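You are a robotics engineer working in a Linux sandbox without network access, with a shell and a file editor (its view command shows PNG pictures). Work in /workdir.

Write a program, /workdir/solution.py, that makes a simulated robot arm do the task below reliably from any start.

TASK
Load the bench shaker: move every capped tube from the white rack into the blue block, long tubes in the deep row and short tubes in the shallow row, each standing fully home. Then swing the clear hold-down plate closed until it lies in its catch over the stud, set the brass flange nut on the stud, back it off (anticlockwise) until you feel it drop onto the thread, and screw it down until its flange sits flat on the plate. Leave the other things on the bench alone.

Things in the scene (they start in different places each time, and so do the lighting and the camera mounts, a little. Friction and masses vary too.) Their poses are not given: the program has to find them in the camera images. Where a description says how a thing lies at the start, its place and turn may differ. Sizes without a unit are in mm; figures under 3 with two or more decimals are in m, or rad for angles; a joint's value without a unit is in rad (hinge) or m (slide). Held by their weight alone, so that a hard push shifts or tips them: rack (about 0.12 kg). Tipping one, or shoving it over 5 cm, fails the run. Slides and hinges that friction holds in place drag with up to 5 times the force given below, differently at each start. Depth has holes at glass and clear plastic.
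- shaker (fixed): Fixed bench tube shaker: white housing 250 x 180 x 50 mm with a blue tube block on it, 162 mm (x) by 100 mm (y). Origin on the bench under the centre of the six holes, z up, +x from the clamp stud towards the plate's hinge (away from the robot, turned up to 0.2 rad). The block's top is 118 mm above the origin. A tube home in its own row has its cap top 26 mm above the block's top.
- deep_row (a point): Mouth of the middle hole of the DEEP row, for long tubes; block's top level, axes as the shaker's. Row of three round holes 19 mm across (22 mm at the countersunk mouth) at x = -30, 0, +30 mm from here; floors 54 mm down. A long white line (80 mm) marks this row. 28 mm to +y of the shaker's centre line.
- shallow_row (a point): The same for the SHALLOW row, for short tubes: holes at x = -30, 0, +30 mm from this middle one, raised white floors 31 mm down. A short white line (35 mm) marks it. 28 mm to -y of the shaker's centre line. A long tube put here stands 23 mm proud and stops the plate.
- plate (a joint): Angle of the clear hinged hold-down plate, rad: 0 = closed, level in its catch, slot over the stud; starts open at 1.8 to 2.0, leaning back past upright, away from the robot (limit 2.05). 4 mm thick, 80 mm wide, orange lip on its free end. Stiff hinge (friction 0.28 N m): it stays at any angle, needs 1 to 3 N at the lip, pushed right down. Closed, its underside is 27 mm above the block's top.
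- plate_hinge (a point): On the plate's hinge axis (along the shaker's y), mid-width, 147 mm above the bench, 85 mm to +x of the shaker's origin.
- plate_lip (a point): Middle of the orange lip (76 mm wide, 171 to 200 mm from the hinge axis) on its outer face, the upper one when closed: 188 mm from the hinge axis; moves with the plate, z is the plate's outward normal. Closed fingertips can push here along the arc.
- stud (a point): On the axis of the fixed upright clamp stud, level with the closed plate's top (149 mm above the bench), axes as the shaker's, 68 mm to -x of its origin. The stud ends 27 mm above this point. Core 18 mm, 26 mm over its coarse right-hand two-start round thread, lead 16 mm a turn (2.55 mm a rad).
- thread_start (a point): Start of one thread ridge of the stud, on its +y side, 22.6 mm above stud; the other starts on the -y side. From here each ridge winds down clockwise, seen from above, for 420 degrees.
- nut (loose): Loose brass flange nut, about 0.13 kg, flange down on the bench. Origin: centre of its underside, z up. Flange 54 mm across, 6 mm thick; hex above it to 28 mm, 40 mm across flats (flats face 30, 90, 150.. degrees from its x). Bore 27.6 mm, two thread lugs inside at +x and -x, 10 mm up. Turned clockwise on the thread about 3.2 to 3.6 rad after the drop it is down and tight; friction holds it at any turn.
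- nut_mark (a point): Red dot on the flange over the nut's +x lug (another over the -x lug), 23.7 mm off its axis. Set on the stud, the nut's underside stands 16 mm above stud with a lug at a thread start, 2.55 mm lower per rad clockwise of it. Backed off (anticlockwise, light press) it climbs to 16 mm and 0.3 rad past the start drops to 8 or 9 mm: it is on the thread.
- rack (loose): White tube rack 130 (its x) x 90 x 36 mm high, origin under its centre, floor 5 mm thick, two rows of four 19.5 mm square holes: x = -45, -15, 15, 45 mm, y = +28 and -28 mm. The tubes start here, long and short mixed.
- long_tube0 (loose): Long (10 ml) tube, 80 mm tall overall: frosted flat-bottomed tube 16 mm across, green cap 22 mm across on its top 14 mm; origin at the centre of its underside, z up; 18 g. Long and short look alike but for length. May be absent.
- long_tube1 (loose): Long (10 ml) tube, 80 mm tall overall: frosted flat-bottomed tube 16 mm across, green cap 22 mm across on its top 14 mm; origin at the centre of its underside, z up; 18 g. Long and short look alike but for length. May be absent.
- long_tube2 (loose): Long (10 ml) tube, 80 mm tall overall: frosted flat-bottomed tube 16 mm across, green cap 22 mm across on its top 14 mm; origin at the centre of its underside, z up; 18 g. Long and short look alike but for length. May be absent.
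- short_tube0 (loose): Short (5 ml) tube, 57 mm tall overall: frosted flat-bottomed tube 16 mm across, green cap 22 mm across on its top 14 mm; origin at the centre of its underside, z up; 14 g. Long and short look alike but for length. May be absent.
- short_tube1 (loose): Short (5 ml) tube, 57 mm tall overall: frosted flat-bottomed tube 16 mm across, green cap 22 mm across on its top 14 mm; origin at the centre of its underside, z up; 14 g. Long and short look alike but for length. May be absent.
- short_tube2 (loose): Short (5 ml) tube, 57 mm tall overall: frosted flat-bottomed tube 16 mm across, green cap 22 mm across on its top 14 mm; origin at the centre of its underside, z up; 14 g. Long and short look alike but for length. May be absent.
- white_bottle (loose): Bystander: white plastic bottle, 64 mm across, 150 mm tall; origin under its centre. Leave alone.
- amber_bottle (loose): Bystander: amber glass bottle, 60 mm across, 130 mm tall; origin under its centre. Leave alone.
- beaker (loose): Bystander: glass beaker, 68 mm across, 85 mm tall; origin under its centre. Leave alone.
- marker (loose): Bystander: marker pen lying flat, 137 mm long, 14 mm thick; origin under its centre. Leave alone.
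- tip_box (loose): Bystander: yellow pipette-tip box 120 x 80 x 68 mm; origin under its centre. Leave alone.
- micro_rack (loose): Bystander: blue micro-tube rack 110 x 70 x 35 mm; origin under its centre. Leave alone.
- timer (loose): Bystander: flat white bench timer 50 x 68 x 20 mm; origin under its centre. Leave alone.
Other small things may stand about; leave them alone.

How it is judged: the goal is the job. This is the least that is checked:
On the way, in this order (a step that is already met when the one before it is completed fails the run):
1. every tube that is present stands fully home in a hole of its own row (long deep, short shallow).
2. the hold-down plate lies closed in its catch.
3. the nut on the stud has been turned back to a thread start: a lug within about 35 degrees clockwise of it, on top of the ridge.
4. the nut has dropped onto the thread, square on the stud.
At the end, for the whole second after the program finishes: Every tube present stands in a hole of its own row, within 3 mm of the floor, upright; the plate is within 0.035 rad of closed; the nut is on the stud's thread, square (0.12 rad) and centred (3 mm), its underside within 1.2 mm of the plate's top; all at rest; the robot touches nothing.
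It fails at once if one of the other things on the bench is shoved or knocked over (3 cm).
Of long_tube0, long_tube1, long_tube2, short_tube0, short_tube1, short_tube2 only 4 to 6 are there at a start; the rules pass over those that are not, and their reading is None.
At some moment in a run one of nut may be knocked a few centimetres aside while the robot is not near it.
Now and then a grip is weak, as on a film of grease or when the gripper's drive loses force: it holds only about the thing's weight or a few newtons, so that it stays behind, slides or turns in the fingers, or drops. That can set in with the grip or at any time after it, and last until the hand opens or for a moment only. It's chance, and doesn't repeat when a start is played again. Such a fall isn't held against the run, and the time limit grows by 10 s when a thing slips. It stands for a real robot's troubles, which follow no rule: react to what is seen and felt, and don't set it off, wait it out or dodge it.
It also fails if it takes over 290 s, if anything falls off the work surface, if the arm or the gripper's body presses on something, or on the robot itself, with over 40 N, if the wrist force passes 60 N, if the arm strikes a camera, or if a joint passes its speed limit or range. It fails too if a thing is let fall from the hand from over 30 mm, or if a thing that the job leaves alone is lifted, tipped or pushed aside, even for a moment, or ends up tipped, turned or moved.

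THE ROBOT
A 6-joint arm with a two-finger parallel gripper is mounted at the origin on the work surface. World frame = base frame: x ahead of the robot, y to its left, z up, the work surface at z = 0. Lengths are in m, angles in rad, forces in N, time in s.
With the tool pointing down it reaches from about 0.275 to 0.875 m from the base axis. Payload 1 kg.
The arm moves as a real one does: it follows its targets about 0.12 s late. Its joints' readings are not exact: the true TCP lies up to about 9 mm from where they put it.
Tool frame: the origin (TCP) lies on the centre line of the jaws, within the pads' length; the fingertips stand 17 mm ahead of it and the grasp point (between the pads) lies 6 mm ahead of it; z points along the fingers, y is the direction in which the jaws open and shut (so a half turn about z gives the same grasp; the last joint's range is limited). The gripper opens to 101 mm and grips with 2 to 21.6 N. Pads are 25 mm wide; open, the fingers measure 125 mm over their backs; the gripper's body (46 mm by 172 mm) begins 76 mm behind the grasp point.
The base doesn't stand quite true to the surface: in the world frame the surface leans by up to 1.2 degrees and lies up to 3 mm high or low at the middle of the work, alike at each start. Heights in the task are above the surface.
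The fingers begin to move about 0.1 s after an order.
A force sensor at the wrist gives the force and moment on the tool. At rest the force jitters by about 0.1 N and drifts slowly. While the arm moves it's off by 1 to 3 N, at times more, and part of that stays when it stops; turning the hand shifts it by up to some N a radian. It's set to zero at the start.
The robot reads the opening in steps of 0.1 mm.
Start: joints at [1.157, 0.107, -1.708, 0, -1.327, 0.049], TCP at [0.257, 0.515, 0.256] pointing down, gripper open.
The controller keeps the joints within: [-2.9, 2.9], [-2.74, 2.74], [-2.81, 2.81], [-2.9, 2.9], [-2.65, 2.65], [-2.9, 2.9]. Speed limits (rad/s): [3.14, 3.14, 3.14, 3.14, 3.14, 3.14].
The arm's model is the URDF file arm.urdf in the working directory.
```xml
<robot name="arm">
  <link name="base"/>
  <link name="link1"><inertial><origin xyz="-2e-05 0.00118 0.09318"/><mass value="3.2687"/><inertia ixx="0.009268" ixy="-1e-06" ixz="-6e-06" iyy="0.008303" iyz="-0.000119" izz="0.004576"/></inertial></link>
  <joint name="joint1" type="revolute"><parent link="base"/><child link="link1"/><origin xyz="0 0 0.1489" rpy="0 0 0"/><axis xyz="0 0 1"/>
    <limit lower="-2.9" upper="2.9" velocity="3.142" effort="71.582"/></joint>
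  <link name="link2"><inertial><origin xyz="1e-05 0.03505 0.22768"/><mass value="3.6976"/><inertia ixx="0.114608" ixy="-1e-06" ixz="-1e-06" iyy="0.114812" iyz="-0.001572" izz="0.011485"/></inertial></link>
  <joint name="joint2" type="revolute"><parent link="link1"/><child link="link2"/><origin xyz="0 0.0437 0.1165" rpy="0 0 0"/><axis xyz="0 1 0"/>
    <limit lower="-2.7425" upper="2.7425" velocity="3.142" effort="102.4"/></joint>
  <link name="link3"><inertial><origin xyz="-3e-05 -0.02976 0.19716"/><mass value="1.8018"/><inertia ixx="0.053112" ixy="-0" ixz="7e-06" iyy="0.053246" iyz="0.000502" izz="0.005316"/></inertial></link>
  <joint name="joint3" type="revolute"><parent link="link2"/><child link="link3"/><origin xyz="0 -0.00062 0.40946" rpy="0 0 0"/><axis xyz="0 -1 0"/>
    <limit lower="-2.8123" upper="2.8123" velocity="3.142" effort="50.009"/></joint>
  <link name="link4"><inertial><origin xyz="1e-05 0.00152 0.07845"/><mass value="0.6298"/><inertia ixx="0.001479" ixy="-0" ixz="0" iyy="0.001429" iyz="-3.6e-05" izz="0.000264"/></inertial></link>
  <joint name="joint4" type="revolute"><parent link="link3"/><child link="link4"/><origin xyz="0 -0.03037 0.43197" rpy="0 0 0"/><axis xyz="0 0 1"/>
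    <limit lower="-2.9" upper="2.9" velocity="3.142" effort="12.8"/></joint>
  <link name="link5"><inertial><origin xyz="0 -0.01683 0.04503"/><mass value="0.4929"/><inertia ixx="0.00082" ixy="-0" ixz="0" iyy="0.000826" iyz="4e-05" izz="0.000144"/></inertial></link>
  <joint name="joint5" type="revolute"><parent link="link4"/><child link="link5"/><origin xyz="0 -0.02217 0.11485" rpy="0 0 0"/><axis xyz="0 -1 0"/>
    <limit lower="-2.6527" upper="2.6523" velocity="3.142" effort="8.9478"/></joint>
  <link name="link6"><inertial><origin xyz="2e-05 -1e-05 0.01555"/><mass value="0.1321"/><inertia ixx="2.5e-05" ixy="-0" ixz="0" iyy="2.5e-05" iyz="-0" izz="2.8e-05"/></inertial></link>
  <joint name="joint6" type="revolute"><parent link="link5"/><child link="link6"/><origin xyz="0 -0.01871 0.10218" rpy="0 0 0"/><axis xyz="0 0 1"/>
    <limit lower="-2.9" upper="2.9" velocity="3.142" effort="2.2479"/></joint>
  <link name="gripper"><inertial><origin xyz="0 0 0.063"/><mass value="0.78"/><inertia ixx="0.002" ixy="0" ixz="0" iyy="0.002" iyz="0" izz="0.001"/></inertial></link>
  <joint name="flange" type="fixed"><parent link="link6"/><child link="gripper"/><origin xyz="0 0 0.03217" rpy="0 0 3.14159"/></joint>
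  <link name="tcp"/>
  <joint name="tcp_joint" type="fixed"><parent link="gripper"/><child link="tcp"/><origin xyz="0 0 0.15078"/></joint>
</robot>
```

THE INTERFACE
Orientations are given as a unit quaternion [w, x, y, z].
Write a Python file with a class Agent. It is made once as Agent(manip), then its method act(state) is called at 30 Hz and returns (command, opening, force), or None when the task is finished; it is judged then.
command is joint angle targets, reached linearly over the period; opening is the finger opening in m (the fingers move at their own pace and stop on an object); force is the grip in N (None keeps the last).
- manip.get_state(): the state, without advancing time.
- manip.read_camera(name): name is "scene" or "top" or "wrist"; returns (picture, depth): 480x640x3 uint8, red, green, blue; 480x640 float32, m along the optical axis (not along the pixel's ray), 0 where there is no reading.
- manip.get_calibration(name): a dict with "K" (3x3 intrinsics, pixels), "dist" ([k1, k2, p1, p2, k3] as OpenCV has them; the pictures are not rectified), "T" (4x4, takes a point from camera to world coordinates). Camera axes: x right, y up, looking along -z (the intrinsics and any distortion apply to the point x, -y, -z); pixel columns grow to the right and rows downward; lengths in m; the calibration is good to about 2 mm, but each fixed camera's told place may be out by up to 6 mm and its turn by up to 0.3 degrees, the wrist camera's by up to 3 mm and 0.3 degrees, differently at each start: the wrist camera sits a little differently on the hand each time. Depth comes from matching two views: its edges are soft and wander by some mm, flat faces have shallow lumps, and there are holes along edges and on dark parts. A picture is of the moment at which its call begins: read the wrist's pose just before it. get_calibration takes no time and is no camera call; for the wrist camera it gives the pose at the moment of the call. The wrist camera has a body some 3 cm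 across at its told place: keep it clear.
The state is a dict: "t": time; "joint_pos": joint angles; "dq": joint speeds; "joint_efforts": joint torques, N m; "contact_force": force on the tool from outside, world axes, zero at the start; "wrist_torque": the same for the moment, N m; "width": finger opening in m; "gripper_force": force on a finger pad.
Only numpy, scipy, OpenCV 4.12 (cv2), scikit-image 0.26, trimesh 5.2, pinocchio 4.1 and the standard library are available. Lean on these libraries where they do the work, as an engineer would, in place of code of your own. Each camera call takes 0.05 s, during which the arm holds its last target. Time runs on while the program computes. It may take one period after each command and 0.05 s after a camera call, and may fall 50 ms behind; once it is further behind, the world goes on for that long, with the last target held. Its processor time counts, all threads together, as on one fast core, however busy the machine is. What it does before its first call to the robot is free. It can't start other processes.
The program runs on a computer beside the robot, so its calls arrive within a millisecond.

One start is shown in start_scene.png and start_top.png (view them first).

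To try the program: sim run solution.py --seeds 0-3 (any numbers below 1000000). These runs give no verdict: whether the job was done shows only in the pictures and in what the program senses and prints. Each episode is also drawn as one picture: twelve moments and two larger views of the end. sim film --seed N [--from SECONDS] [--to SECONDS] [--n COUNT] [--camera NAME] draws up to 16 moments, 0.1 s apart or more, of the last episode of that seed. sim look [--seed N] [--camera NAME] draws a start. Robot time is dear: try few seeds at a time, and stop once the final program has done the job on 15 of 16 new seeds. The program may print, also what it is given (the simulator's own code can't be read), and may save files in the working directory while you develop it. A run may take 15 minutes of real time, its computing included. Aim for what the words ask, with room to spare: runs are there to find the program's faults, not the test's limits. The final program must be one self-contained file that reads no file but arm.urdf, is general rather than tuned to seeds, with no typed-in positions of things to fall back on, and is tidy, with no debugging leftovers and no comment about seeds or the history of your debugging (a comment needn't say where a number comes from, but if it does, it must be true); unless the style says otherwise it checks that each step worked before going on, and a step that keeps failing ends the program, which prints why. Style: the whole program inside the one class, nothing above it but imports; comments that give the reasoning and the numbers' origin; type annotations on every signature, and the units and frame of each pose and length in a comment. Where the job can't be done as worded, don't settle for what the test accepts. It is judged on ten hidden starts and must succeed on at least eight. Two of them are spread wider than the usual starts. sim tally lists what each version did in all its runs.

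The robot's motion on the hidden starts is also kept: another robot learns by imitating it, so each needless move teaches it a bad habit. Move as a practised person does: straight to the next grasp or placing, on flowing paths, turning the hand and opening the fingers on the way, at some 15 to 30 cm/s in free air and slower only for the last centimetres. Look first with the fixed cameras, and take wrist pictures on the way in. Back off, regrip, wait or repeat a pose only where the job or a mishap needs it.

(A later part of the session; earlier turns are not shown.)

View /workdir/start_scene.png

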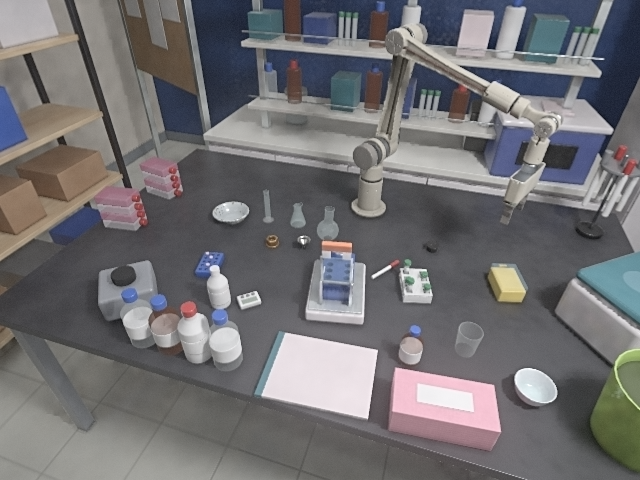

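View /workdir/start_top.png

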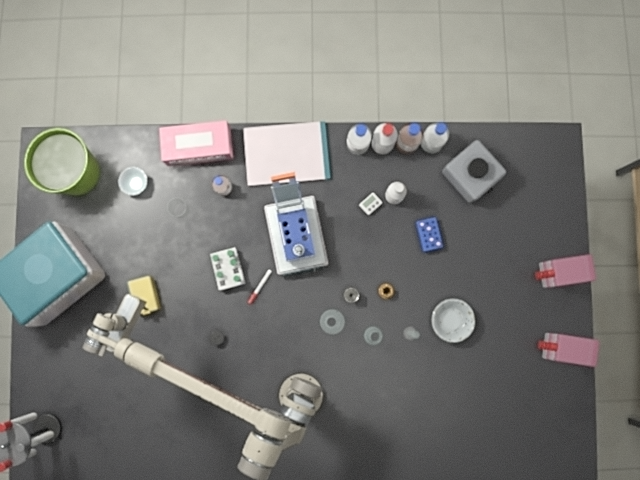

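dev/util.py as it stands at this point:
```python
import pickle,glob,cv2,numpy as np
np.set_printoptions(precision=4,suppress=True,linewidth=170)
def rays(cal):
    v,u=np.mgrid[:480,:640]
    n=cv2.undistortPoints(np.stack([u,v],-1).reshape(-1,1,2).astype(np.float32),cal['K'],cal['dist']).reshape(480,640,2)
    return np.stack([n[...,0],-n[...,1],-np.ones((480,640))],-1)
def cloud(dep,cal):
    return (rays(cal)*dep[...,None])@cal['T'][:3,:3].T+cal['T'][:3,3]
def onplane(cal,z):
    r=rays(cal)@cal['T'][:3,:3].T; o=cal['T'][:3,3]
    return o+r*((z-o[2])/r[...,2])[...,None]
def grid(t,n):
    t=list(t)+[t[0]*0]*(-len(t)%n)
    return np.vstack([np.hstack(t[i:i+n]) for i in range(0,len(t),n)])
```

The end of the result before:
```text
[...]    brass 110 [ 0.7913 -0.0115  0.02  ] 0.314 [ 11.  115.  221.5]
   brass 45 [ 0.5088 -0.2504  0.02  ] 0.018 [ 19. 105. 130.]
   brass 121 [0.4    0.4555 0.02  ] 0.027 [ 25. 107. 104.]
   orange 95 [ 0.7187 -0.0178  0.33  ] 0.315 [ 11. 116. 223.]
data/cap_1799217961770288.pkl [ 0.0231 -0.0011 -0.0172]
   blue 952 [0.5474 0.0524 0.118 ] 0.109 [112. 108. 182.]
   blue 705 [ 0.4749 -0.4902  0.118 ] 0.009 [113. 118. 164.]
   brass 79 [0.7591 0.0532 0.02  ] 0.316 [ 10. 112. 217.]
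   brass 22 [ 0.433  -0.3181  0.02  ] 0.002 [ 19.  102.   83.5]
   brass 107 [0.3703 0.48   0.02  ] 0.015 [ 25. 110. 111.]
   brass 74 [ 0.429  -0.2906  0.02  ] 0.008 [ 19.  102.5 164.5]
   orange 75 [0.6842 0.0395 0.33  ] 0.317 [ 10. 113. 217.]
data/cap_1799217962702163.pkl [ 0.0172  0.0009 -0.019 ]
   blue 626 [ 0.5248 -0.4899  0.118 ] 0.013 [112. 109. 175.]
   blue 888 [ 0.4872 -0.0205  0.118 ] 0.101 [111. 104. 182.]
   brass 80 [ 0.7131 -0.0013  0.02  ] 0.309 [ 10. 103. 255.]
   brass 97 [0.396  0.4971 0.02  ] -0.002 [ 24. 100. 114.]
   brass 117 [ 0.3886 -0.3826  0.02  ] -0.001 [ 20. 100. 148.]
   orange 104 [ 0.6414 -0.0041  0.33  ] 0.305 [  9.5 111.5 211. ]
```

```bash
cd /workdir; cat > dev/v4.py <<'E'
from util import *
t=[]
for f in sorted(glob.glob('data/cap_*.pkl')):
    d=pickle.load(open(f,'rb')); im,dep=d['top'][0]; cal=d['top_cal']
    hsv=cv2.cvtColor(im,cv2.COLOR_RGB2HSV); Q=onplane(cal,.07)
    W=(np.hypot(Q[...,0],Q[...,1])<.9)&(Q[...,0]>.15)
    m=cv2.inRange(hsv,(50,35,40),(88,255,255))*W
    n,l,st,c=cv2.connectedComponentsWithStats(m)
    print(f)
    for i in range(1,n):
        k=l==i
        if st[i,4]>=6: print('  ',st[i,4],Q[k].mean(0),np.median(hsv[k],0))
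    o=im.copy(); o[m>0]=(255,0,0)
    t.append(cv2.resize(np.hstack([im[190:290,160:260],o[190:290,160:260]]),None,fx=4,fy=4,interpolation=0))
cv2.imwrite('pics/z.png',grid(t,2)[...,::-1])
E
python3 dev/v4.py
cat > dev/ex1.py <<'E'
import numpy as np, pickle, time, cv2, pinocchio as pin
from scipy.spatial.transform import Rotation as Rot
class Agent:
    def __init__(s,m):
        s.M=pin.buildModelFromUrdf('arm.urdf'); s.D=s.M.createData(); s.fid=s.M.getFrameId('tcp')
        s.m=m; s.st=m.get_state(); s.q=s.st['joint_pos'].copy(); s.log=[]; s.pics=[]; s.w=.1
        T=s.fk(s.q); s.x=np.r_[T[:3,3],np.arctan2(T[1,0],T[0,0]),0]
        s.g=s.run()
    def fk(s,q):
        pin.framesForwardKinematics(s.M,s.D,q); return s.D.oMf[s.fid].homogeneous.copy()
    def ik(s,x):
        R=Rot.from_euler('ZYX',[x[3],-x[4],np.pi]).as_matrix(); q=s.q.copy()
        for _ in range(4):
            T=s.fk(q); e=np.r_[x[:3]-T[:3,3],pin.log3(R@T[:3,:3].T)]
            q+=np.linalg.solve(pin.computeFrameJacobian(s.M,s.D,q,s.fid,pin.LOCAL_WORLD_ALIGNED),e)
        return q
    def pic(s,tag):
        st=s.m.get_state(); cal=s.m.get_calibration('wrist'); im,dep=s.m.read_camera('wrist')
        s.pics.append(dict(tag=tag,st=st,cal=cal,im=im,dep=dep,T=s.fk(st['joint_pos'])))
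    def go(s,x,T,pics=(),tag=''):
        x0=s.x.copy(); n=int(T*30)
        for i in range(1,n+1):
            u=i/n; s.x=x0+(np.array(x)-x0)*(10*u**3-15*u**4+6*u**5); yield
            if i in [int(p*n) for p in pics]: s.pic(tag+'_mv')
    def wait(s,T):
        for _ in range(int(T*30)): yield
    def run(s):
        cal=s.m.get_calibration('top'); im,dep=s.m.read_camera('top'); hsv=cv2.cvtColor(im,cv2.COLOR_RGB2HSV)
        def at(uv,z):
            n=cv2.undistortPoints(np.array(uv,float).reshape(1,1,2),cal['K'],cal['dist']).ravel(); r=cal['T'][:3,:3]@[n[0],-n[1],-1]; o=cal['T'][:3,3]; return o+r*(z-o[2])/r[2]
        def blobs(lo,hi,z,mn,ok):
            n,l,st,c=cv2.connectedComponentsWithStats(cv2.inRange(hsv,lo,hi))
            return [at(c[i],z) for i in np.argsort(-st[:,4]) if i and st[i,4]>mn and ok(at(c[i],z))]
        B=blobs((105,90,60),(125,255,255),.118,200,lambda p:abs(p[1])<.2 and .3<p[0]<.7)[0]
        R=np.mean(blobs((50,35,40),(88,255,255),.07,10,lambda p:.1<p[1]<.5 and .3<p[0]<.7),0)
        N=blobs((14,80,60),(25,255,255),.02,20,lambda p:-.5<p[1]<-.1 and .3<p[0]<.7)[0]
        s.w=.045
        yield from s.go([R[0]-.03,R[1],.2,0,.26],2,(.7,.85),'rack'); yield from s.wait(.5); s.pic('rack')
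        yield from s.go([R[0]-.02,R[1],.13,0,.26],1,(.5,),'rack'); yield from s.wait(.5); s.pic('rack')
        yield from s.go([R[0]-.03,R[1],.26,0,.26],1)
        yield from s.go([B[0]-.04,B[1],.26,0,.26],1.5,(.7,),'blk'); yield from s.wait(.5); s.pic('blk')
        s.w=.022
        yield from s.go([B[0]-.02,B[1]+.028,.21,0,.26],1); yield from s.wait(.5); s.pic('blk')
        s.w=0
        yield from s.go([B[0]-.1,B[1],.26,0,0],1); yield from s.wait(.5); s.pic('blk')
        yield from s.go([B[0]-.07,B[1],.23,-1.5,0],1.5); yield from s.wait(.5); s.pic('blk')
        yield from s.go([B[0]-.0,B[1],.42,0,0],1.5); yield from s.wait(.5); s.pic('blk')
        s.w=.07
        yield from s.go([N[0]-.02,N[1],.25,0,0],2,(.9,),'nut'); 
        yield from s.go([N[0],N[1],.1,0,0],1.2,(.5,),'nut');  yield from s.wait(.5); s.pic('nut')
        yield from s.go([N[0],N[1],.1,1.5,0],1.5);  yield from s.wait(.5); s.pic('nut')
        yield from s.go([N[0],N[1],.1,-1.5,0],2.5);  yield from s.wait(.5); s.pic('nut')
        pickle.dump((s.log,s.pics),open('/workdir/data/ex1_%d.pkl'%(time.time_ns()//1000),'wb'))
    def act(s,st):
        s.st=st
        try: next(s.g)
        except StopIteration: return None
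        s.q=s.ik(s.x); s.log.append((st,s.q.copy(),s.x.copy()))
        return s.q,s.w,10
E
time sim run dev/ex1.py --seeds 0-1; ls pics
```

View /workdir/pics/z.png

```text
data/cap_1799217916894889.pkl
   25 [0.6235 0.3422 0.07  ] [ 67.  49. 160.]
   26 [0.5927 0.2877 0.07  ] [ 66.   49.5 161. ]
   35 [0.5663 0.3494 0.07  ] [ 66.  48. 167.]
   36 [0.5364 0.3506 0.07  ] [ 67.   48.5 163. ]
   30 [0.5344 0.2874 0.07  ] [ 65.  50. 163.]
data/cap_1799217944507590.pkl
   28 [0.5599 0.2745 0.07  ] [ 65.   49.  162.5]
   21 [0.5504 0.3261 0.07  ] [ 65.  47. 162.]
   25 [0.5311 0.2695 0.07  ] [ 66.  51. 159.]
   25 [0.4914 0.3171 0.07  ] [ 65.  46. 166.]
   23 [0.4624 0.3126 0.07  ] [ 66.  47. 166.]
   11 [0.4367 0.7451 0.07  ] [86. 44. 94.]
data/cap_1799217944532809.pkl
   36 [0.6358 0.1798 0.07  ] [ 69.   51.  156.5]
   34 [0.6065 0.1287 0.07  ] [ 68.   54.  158.5]
   28 [0.5769 0.1419 0.07  ] [ 68.  53. 148.]
   31 [0.5575 0.2259 0.07  ] [ 69.  52. 158.]
   26 [0.5271 0.1721 0.07  ] [ 68.  54. 155.]
data/cap_1799217945420258.pkl
   26 [0.4588 0.4127 0.07  ] [ 65.   48.  171.5]
   26 [0.4615 0.3615 0.07  ] [ 65.   48.  164.5]
   26 [0.4328 0.36   0.07  ] [ 64.  47. 166.]
   24 [0.3992 0.4109 0.07  ] [ 64.5  47.5 169. ]
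   44 [0.3703 0.4207 0.07  ] [ 66.   47.5 168.5]
   27 [0.3711 0.3543 0.07  ] [ 64.  48. 161.]
data/cap_1799217945581358.pkl
   35 [0.5021 0.3893 0.07  ] [ 63.  51. 139.]
   39 [0.4971 0.441  0.07  ] [ 64.  54. 145.]
   43 [0.4411 0.448  0.07  ] [ 66.  50. 141.]
   31 [0.4106 0.4391 0.07  ] [ 63.  51. 111.]
data/cap_1799217961090136.pkl
   30 [0.6201 0.242  0.07  ] [ 67.   48.  143.5]
   24 [0.6224 0.184  0.07  ] [ 66.   47.  143.5]
   24 [0.5941 0.1821 0.07  ] [ 65.   49.5 128. ]
   29 [0.5552 0.233  0.07  ] [ 66.  49. 140.]
   28 [0.5315 0.1755 0.07  ] [ 66.5  49.  140. ]
   23 [0.5274 0.2311 0.07  ] [ 66.  51. 122.]
data/cap_1799217961770288.pkl
   30 [0.5293 0.285  0.07  ] [ 69.   47.5 164.5]
   27 [0.5251 0.2236 0.07  ] [ 69.  50. 155.]
   24 [0.4666 0.2811 0.07  ] [ 68.   51.5 158. ]
   6 [0.4245 0.7415 0.07  ] [86.5 45.  98. ]
   31 [0.4396 0.289  0.07  ] [ 68.  47. 164.]
   29 [0.4356 0.2277 0.07  ] [ 68.  49. 156.]
data/cap_1799217962702163.pkl
   24 [0.5755 0.2517 0.07  ] [ 68.  49. 167.]
   26 [0.5398 0.1986 0.07  ] [ 68.  52. 166.]
   33 [0.4893 0.2648 0.07  ] [ 69.  49. 167.]
   30 [0.4826 0.2066 0.07  ] [ 68.   52.  159.5]
seed 0: ran (24.85 s)
  peaks (forces smoothed over 0.04 s; joint_speed as a share of its limit): {'wrist_N': 2.6, 'joint_speed': 0.71}
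seed 1: ran (24.85 s)
  peaks (forces smoothed over 0.04 s; joint_speed as a share of its limit): {'wrist_N': 3.6, 'joint_speed': 0.71}
seed 0 drawn, picture: /workdir/pics/film_10_0.png
seed 1 drawn, picture: /workdir/pics/film_10_1.png
2 run
film_10_0.png
film_10_1.png
scene_all.png
top_all.png
z.png

real	1m1.555s
user	0m0.069s
sys	0m0.009s
```

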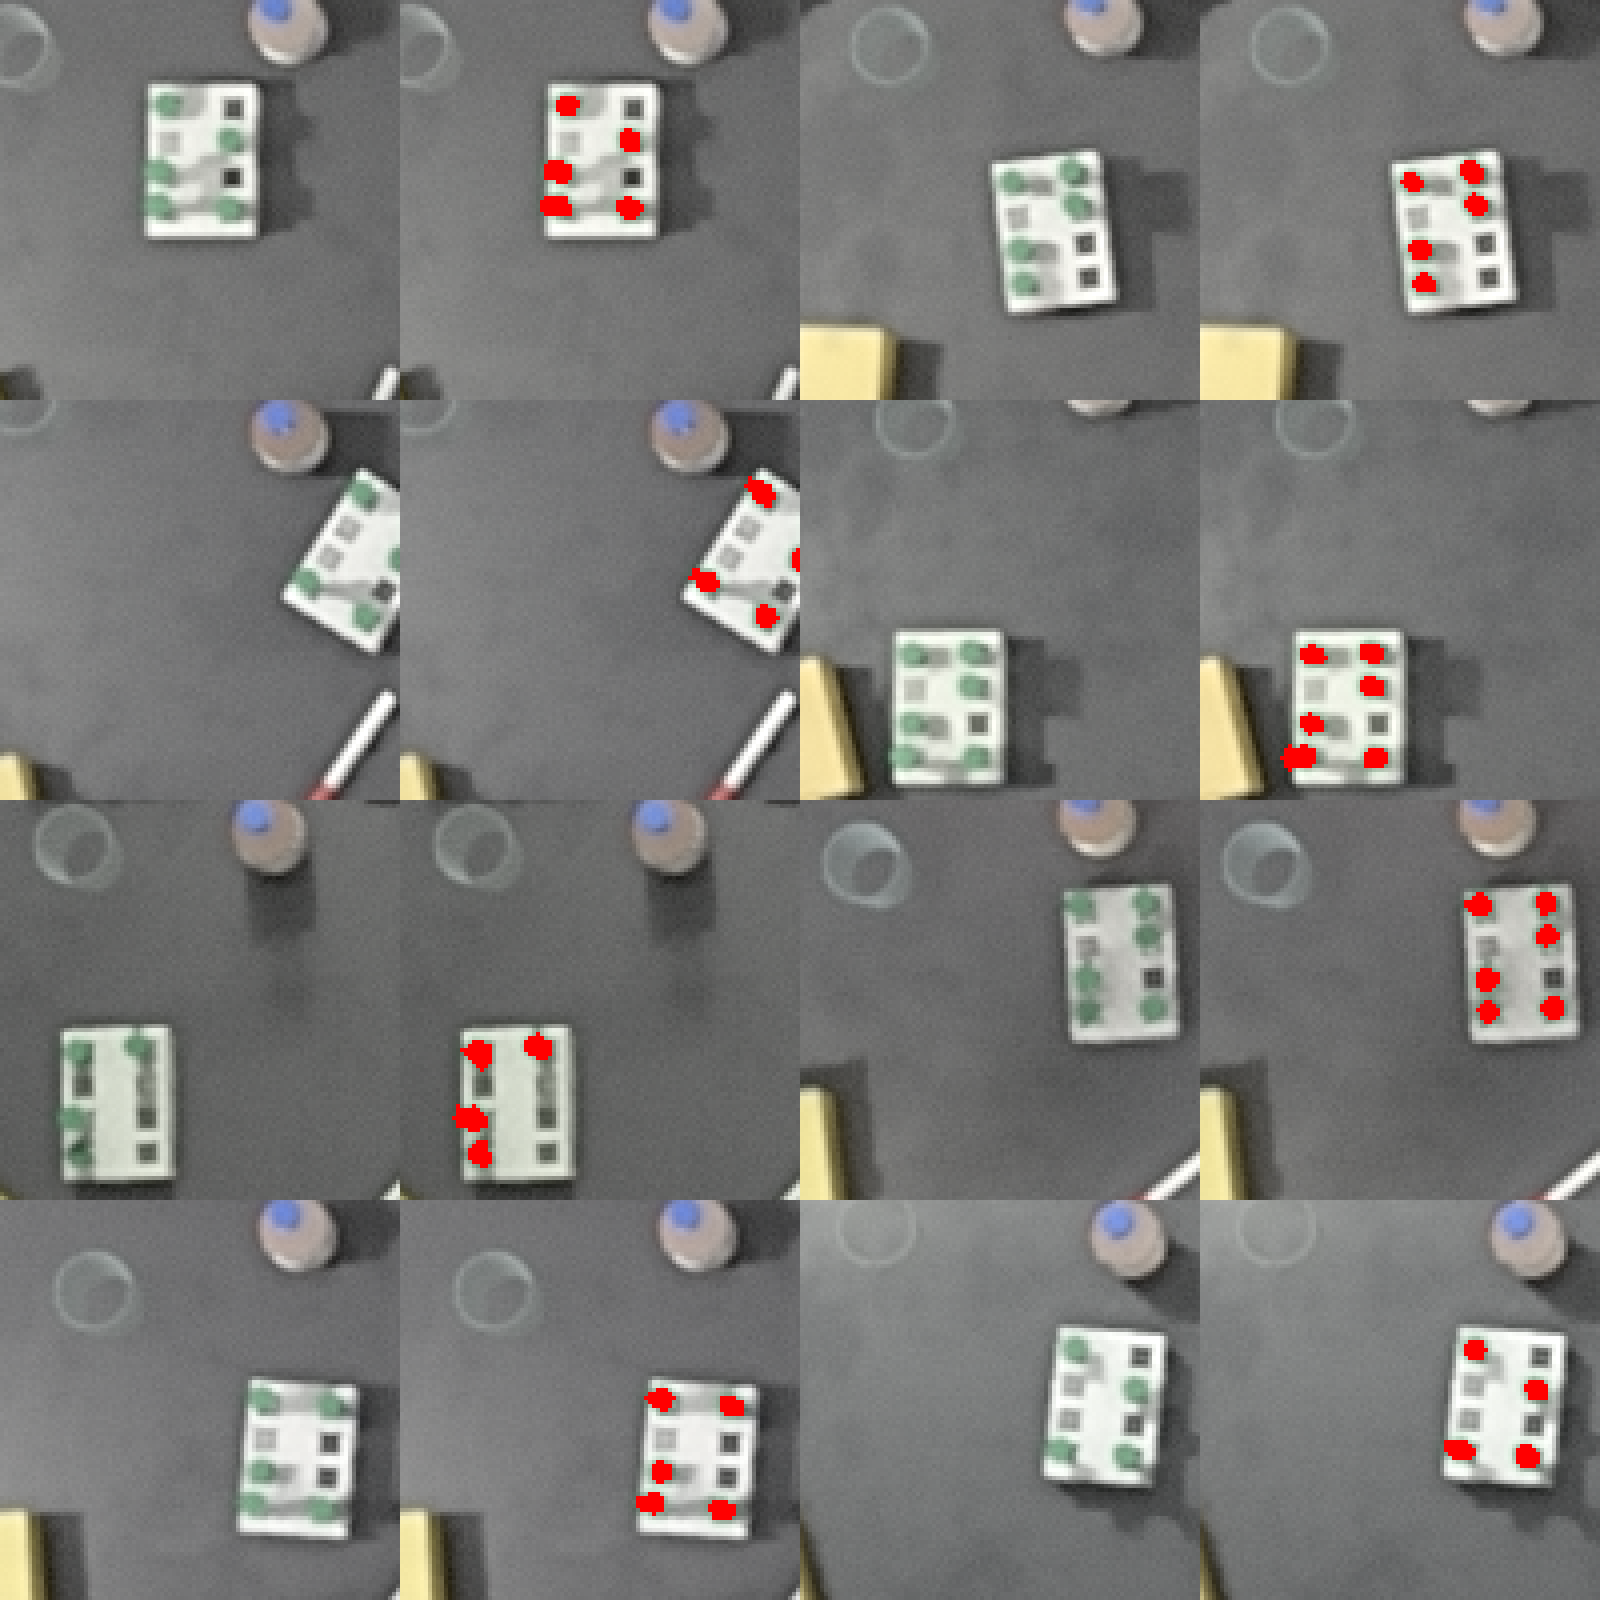

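```bash
cd /workdir; cat > dev/v5.py <<'E'
from util import *
for k,f in enumerate(sorted(glob.glob('data/ex1_*.pkl'))):
    log,pics=pickle.load(open(f,'rb'))
    cv2.imwrite('pics/w%d.png'%k,grid([p['im'] for p in pics if not p['tag'].endswith('mv')]+[pics[0]['im'],pics[5]['im']],3)[...,::-1])
    for p in pics: print(p['tag'],p['st']['t'],p['T'][:3,3],p['st']['contact_force'],p['st']['wrist_torque'],p['st']['width'])
    for st,q,x in log[::12]:
        if k==0: print('%.2f'%st['t'],st['joint_pos']-q,st['dq'].round(2),st['contact_force'].round(2))
E
python3 dev/v5.py; python3 -c "import matplotlib"
```

View /workdir/pics/w0.png

```text
rack_mv 1.45 [0.4701 0.3695 0.2131] [ 2.2637 -2.376   0.4416] [-0.0753  0.0358 -0.0326] 0.045046
rack_mv 1.8 [0.521  0.334  0.2024] [ 1.9203 -1.5159  0.2157] [-0.0699  0.0844 -0.0553] 0.045046
rack 2.65 [0.5406 0.3236 0.2   ] [ 2.4922 -2.0642  0.3932] [-0.0665  0.1044 -0.0575] 0.045046
rack_mv 3.2 [0.5442 0.3239 0.1796] [ 2.0769 -2.5372  0.7983] [-0.0566  0.0939 -0.0366] 0.045046
rack 4.25 [0.5509 0.3237 0.1305] [ 2.4234 -2.0979  0.791 ] [-0.0563  0.088  -0.0466] 0.045046
blk_mv 6.3333 [0.5315 0.0886 0.2621] [ 1.3979 -3.2387  1.643 ] [-0.0922  0.0885 -0.0608] 0.045046
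blk 7.35 [ 0.5273 -0.0095  0.2596] [ 2.5677 -1.8817  0.7942] [-0.0791  0.0922 -0.048 ] 0.045046
blk 8.9 [0.5477 0.0182 0.2102] [ 2.2853 -2.173   0.5681] [-0.0653  0.1022 -0.048 ] 0.022018
blk 10.45 [ 0.4676 -0.0097  0.2599] [ 2.5608 -2.0039 -0.2719] [-0.0795 -0.09   -0.0205] 0.000505
blk 12.5 [ 0.4977 -0.0097  0.23  ] [ 0.4806 -6.027  -0.0088] [-0.209  -0.0199 -0.0551] 0.000505
blk 14.55 [ 0.5677 -0.0096  0.4194] [ 2.3398 -2.1294 -0.1779] [-0.0886 -0.0696 -0.0194] 0.000505
nut_mv 16.4 [ 0.5509 -0.2839  0.2547] [ 1.8264 -2.8674 -0.0239] [-0.1089 -0.0796 -0.0284] 0.069993
nut_mv 17.25 [ 0.5577 -0.2931  0.2003] [ 2.2117 -2.3174  0.5239] [-0.0797 -0.0753 -0.0261] 0.069993
nut 18.4 [ 0.5713 -0.2927  0.1007] [ 2.6213 -2.192  -0.0729] [-0.084  -0.0727 -0.0344] 0.069993
nut 20.45 [ 0.571  -0.2925  0.1   ] [-1.2715  0.2862  0.0893] [-0.0103  0.0562 -0.0029] 0.069993
nut 23.5 [ 0.5709 -0.2925  0.0999] [ 0.537  -6.0598 -0.0609] [-0.2056 -0.0152 -0.0637] 0.069993
0.00 [-0.0011  0.0067  0.0074  0.0024 -0.0104 -0.0017] [ 0.    0.   -0.01  0.   -0.01 -0.  ] [0. 0. 0.]
0.45 [ 0.0278  0.0128  0.0173  0.002  -0.017  -0.0244] [-0.13 -0.08 -0.08 -0.01  0.09  0.13] [-0.11  0.52  0.59]
0.85 [ 0.0667  0.0114  0.0264  0.0121 -0.0443 -0.0702] [-0.43 -0.1  -0.19 -0.06  0.27  0.43] [ 0.57 -0.87  0.21]
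1.25 [ 0.0622 -0.0167  0.0027  0.0308 -0.0444 -0.0963] [-0.46  0.06 -0.05 -0.19  0.31  0.65] [ 1.35 -0.81  0.38]
1.70 [ 0.0252 -0.0202 -0.0116  0.0236 -0.0166 -0.0581] [-0.25  0.13  0.07 -0.21  0.12  0.44] [ 2.94 -1.71  0.68]
2.15 [ 0.0008 -0.0015 -0.0013  0.0017 -0.0013 -0.003 ] [-0.01  0.02  0.01 -0.01  0.02  0.05] [ 2.26 -1.87  0.18]
2.55 [ 0.0004 -0.0001 -0.0001  0.0002 -0.0001  0.    ] [-0.  0.  0. -0.  0.  0.] [ 2.28 -2.13  0.27]
3.00 [ 0.0018 -0.0136  0.0094  0.0019 -0.0191 -0.0026] [-0.01  0.05 -0.01 -0.01  0.1   0.01] [ 2.23 -2.67  1.19]
3.45 [ 0.0024 -0.0212  0.0086  0.0032 -0.0258 -0.0044] [-0.02  0.15 -0.03 -0.03  0.2   0.03] [ 2.71 -1.66  1.89]
3.85 [ 0.     -0.0003  0.0004 -0.     -0.0004 -0.0001] [ 0.   -0.   -0.   -0.    0.01  0.  ] [ 2.38 -2.19  0.66]
4.25 [ 0.0001 -0.0003  0.0004 -0.0001  0.0002  0.    ] [ 0.    0.   -0.01  0.   -0.    0.  ] [ 2.42 -2.1   0.79]
4.70 [-0.0036  0.0367 -0.0222 -0.0072  0.0519  0.0103] [ 0.01 -0.22  0.12  0.04 -0.29 -0.06] [ 2.18 -2.99 -0.07]
5.10 [-0.0024  0.0139 -0.0191 -0.0038  0.0376  0.006 ] [ 0.02 -0.17  0.18  0.03 -0.32 -0.05] [ 1.58 -1.98  0.29]
5.50 [ 0.0126  0.0135  0.0126 -0.002  -0.0022  0.0123] [-0.02 -0.03 -0.01  0.01  0.03 -0.04] [ 2.3  -1.87  0.25]
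5.90 [ 0.0861  0.0615  0.0598 -0.0208 -0.0094  0.0917] [-0.5  -0.41 -0.39  0.12  0.06 -0.53] [ 2.47 -2.69  1.56]
6.30 [ 0.1083  0.0243  0.0225 -0.0324 -0.0031  0.1207] [-0.78 -0.26 -0.21  0.21  0.01 -0.85] [ 1.33 -3.64  0.77]
6.75 [ 0.0172 -0.0038 -0.0006 -0.0085 -0.0007  0.0226] [-0.22 -0.01 -0.    0.08 -0.   -0.25] [ 2.58 -3.26  0.87]
7.15 [ 0.0004 -0.0011 -0.0007 -0.0001 -0.0003 -0.    ] [ 0.    0.01  0.   -0.    0.   -0.  ] [ 2.34 -1.95  0.7 ]
7.60 [-0.0047 -0.0066  0.0015  0.0015 -0.0081 -0.0055] [ 0.    0.02  0.   -0.    0.03  0.02] [ 2.38 -2.07  0.69]
8.00 [-0.0151 -0.0237  0.004   0.0052 -0.0277 -0.0176] [ 0.11  0.17 -0.03 -0.03  0.19  0.12] [ 1.89 -2.33  0.73]
8.40 [-0.0009 -0.0011  0.      0.0005 -0.0023 -0.0015] [ 0.02  0.03  0.   -0.01  0.03  0.02] [ 2.4  -2.25  0.68]
8.80 [-0.0001 -0.0003  0.0003 -0.0001  0.0001  0.    ] [ 0.  0.  0.  0. -0.  0.] [ 2.48 -2.21  0.77]
9.25 [ 0.0099  0.014  -0.0118 -0.0073  0.0599  0.0129] [-0.04 -0.05  0.03  0.04 -0.29 -0.06] [ 2.57 -2.    0.19]
9.65 [ 0.0141  0.0115 -0.0147 -0.0052  0.0853  0.0151] [-0.1  -0.1   0.11  0.04 -0.63 -0.12] [ 3.21 -2.95  0.45]
10.05 [ 0.0007 -0.0001 -0.0011 -0.0003  0.0033  0.0004] [-0.    0.    0.    0.   -0.03 -0.  ] [ 2.34 -1.96 -0.33]
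10.45 [ 0.0001 -0.     -0.0002 -0.      0.0003 -0.0001] [-0. -0.  0.  0. -0.  0.] [ 2.56 -2.   -0.27]
10.90 [ 0.0003 -0.01   -0.0025 -0.     -0.0068 -0.1386] [-0.    0.05  0.01  0.    0.03  0.72] [ 2.91 -2.7  -0.19]
11.30 [ 0.0005 -0.0181 -0.0056 -0.     -0.0123 -0.273 ] [-0.    0.12  0.04 -0.    0.08  1.82] [ 1.77 -4.87  0.39]
11.70 [ 0.0002 -0.0088 -0.0032 -0.     -0.0063 -0.1449] [-0.    0.08  0.03  0.    0.05  1.19] [ 0.75 -6.34  0.13]
12.10 [-0.      0.0003  0.0001 -0.     -0.0003 -0.0027] [-0.   -0.    0.    0.   -0.    0.04] [ 0.36 -6.18 -0.28]
12.50 [-0.      0.0002  0.0001  0.     -0.      0.0002] [ 0.  0.  0.  0. -0.  0.] [ 0.48 -6.03 -0.01]
12.95 [ 0.0005 -0.0048 -0.0393  0.0002  0.0331  0.1393] [-0.    0.02  0.19  0.   -0.17 -0.72] [ 0.45 -6.51 -0.14]
13.35 [ 0.001  -0.0213 -0.0859  0.0001  0.0637  0.2743] [-0.01  0.13  0.55 -0.   -0.42 -1.82] [ 3.13 -4.98 -0.03]
13.75 [ 0.0004 -0.0167 -0.0503  0.      0.0346  0.1456] [-0.    0.14  0.42  0.   -0.27 -1.19] [ 2.4  -2.38  0.46]
14.15 [ 0.      0.0007 -0.001   0.0001  0.0008  0.0027] [-0.    0.    0.    0.   -0.01 -0.04] [ 2.34 -1.8  -0.22]
14.55 [ 0.0001  0.0007 -0.0002  0.0001 -0.      0.    ] [-0.  0.  0. -0.  0. -0.] [ 2.34 -2.13 -0.18]
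15.00 [ 0.0234  0.0009  0.0181  0.0004 -0.0144  0.0226] [-0.11 -0.01 -0.09  0.    0.08 -0.12] [ 2.18 -1.95 -0.06]
15.40 [ 0.0595 -0.011   0.0275  0.0001 -0.0369  0.0594] [-0.38  0.04 -0.19 -0.    0.24 -0.38] [ 2.64 -2.04  0.81]
15.80 [ 0.0606 -0.0322  0.0066 -0.0003 -0.0386  0.0619] [-0.44  0.2  -0.08 -0.    0.27 -0.44] [ 2.8  -1.61 -0.02]
16.20 [ 0.0273 -0.0221 -0.0087 -0.0006 -0.018   0.0296] [-0.24  0.19  0.04  0.    0.15 -0.24] [ 2.33 -2.91 -1.17]
16.65 [ 0.0018 -0.0015  0.0003  0.     -0.0005  0.0011] [-0.02  0.01  0.01 -0.    0.01 -0.02] [ 2.54 -2.14  0.03]
17.05 [-0.0025 -0.0236  0.0205 -0.0001 -0.0393 -0.0024] [ 0.    0.13 -0.12 -0.    0.21  0.01] [ 2.82 -2.71  0.95]
17.50 [-0.003  -0.0377  0.0147 -0.0004 -0.0462 -0.0027] [ 0.02  0.24 -0.06  0.    0.34  0.02] [ 3.41 -2.09  1.12]
17.90 [-0.0003 -0.0017  0.0009  0.0001 -0.0033 -0.0002] [ 0.    0.04 -0.01  0.    0.05  0.  ] [ 2.61 -1.77 -0.56]
18.30 [-0.     -0.0008  0.0004 -0.0001  0.     -0.    ] [ 0. -0.  0. -0.  0. -0.] [ 2.77 -2.25 -0.  ]
18.75 [-0.     -0.0001  0.     -0.0001  0.      0.0849] [-0.    0.   -0.   -0.    0.   -0.38] [ 2.43 -2.19  0.11]
19.15 [-0.     -0.      0.     -0.0001  0.0001  0.2627] [-0.    0.   -0.    0.   -0.   -1.67] [ 1.34 -1.52  0.26]
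19.55 [-0.     -0.      0.     -0.0001  0.0001  0.1968] [ 0.  -0.   0.  -0.  -0.  -1.5] [-0.23 -0.01 -0.59]
19.95 [-0.     -0.      0.     -0.0001  0.0001  0.0126] [-0.   -0.    0.    0.   -0.   -0.18] [-1.42 -0.11  0.13]
20.35 [-0.     -0.      0.     -0.0001  0.0001  0.    ] [ 0.  0.  0. -0.  0. -0.] [-1.27  0.32  0.01]
20.80 [-0.     -0.      0.     -0.0001  0.0001 -0.0436] [ 0.   -0.    0.    0.    0.    0.19] [-1.31  0.09  0.1 ]
21.20 [-0.     -0.      0.     -0.0001  0.0001 -0.1945] [-0.    0.    0.    0.   -0.    1.16] [-0.25  0.03  0.49]
21.60 [ 0.     -0.      0.     -0.0001  0.     -0.314 ] [ 0.    0.   -0.    0.   -0.    2.04] [ 1.68 -0.13  0.09]
22.00 [-0.     -0.      0.     -0.0001  0.0001 -0.3162] [-0.    0.   -0.   -0.    0.    2.19] [ 2.27 -2.58  0.61]
22.40 [-0.     -0.      0.     -0.      0.     -0.1997] [ 0.    0.   -0.   -0.   -0.    1.49] [ 1.34 -4.87 -0.15]
22.80 [-0.     -0.      0.     -0.      0.     -0.0471] [-0.   -0.   -0.   -0.    0.    0.44] [ 0.59 -5.74 -0.25]
23.20 [-0.     -0.     -0.0001 -0.0001  0.0001 -0.0002] [-0.  0.  0.  0. -0.  0.] [ 0.33 -6.11  0.04]
rack_mv 1.45 [0.3887 0.45   0.2133] [-0.9584  0.2794 -0.8419] [-0.048   0.1164 -0.013 ] 0.045046
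rack_mv 1.8 [0.4201 0.4338 0.2027] [-3.1075  0.352  -0.027 ] [-0.0106  0.1932 -0.0244] 0.045046
rack 2.65 [0.4326 0.4294 0.2   ] [-2.8523  0.1867 -0.5117] [-0.0028  0.1851 -0.021 ] 0.045046
rack_mv 3.2 [0.4361 0.4298 0.1795] [-2.007  -0.0298 -0.9463] [-0.0106  0.1817 -0.0187] 0.045046
rack 4.25 [0.4428 0.4295 0.1303] [-2.7324  0.001  -0.6446] [ 0.0076  0.1845 -0.0016] 0.045046
blk_mv 6.3333 [0.4906 0.1102 0.2627] [-3.003  -0.6629 -1.6274] [-0.0415  0.1754 -0.0284] 0.045046
blk 7.35 [ 0.5147 -0.0243  0.26  ] [-2.8262 -0.2311 -0.4966] [ 0.0058  0.1866 -0.0151] 0.045046
blk 8.9 [0.5349 0.0034 0.2102] [-2.7589 -0.0427 -0.3691] [-0.0116  0.188  -0.0109] 0.022018
blk 10.45 [ 0.4548 -0.0245  0.2599] [-2.0352  0.0526 -0.108 ] [-0.0046  0.0057 -0.0117] 0.000505
blk 12.5 [ 0.4849 -0.0245  0.23  ] [-3.281   2.7696 -0.0922] [ 0.0022  0.0075 -0.0655] 0.000505
blk 14.55 [ 0.5549 -0.0245  0.4194] [-2.3451  0.0204 -0.3246] [-0.0214  0.025  -0.0077] 0.000505
nut_mv 16.4 [ 0.4751 -0.3196  0.2539] [-2.332  -0.1171 -0.4427] [-0.0331  0.0427 -0.0104] 0.069993
nut_mv 17.25 [ 0.4807 -0.3299  0.2005] [-2.5002 -0.1282 -0.5125] [-0.0111  0.0194 -0.0176] 0.069993
nut 18.4 [ 0.4942 -0.3295  0.1005] [-2.0159 -0.2676 -0.2034] [ 0.0002  0.013  -0.0043] 0.069993
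nut 20.45 [ 0.494  -0.3293  0.1   ] [ 0.6424  0.7844 -0.2995] [-0.0071  0.0018 -0.0093] 0.069993
nut 23.5 [ 0.494  -0.3293  0.1   ] [-3.4971  2.9215  0.0259] [ 0.0063  0.0202 -0.0628] 0.069993
Traceback (most recent call last):
  File "<string>", line 1, in <module>
    import matplotlib
ModuleNotFoundError: No module named 'matplotlib'
```

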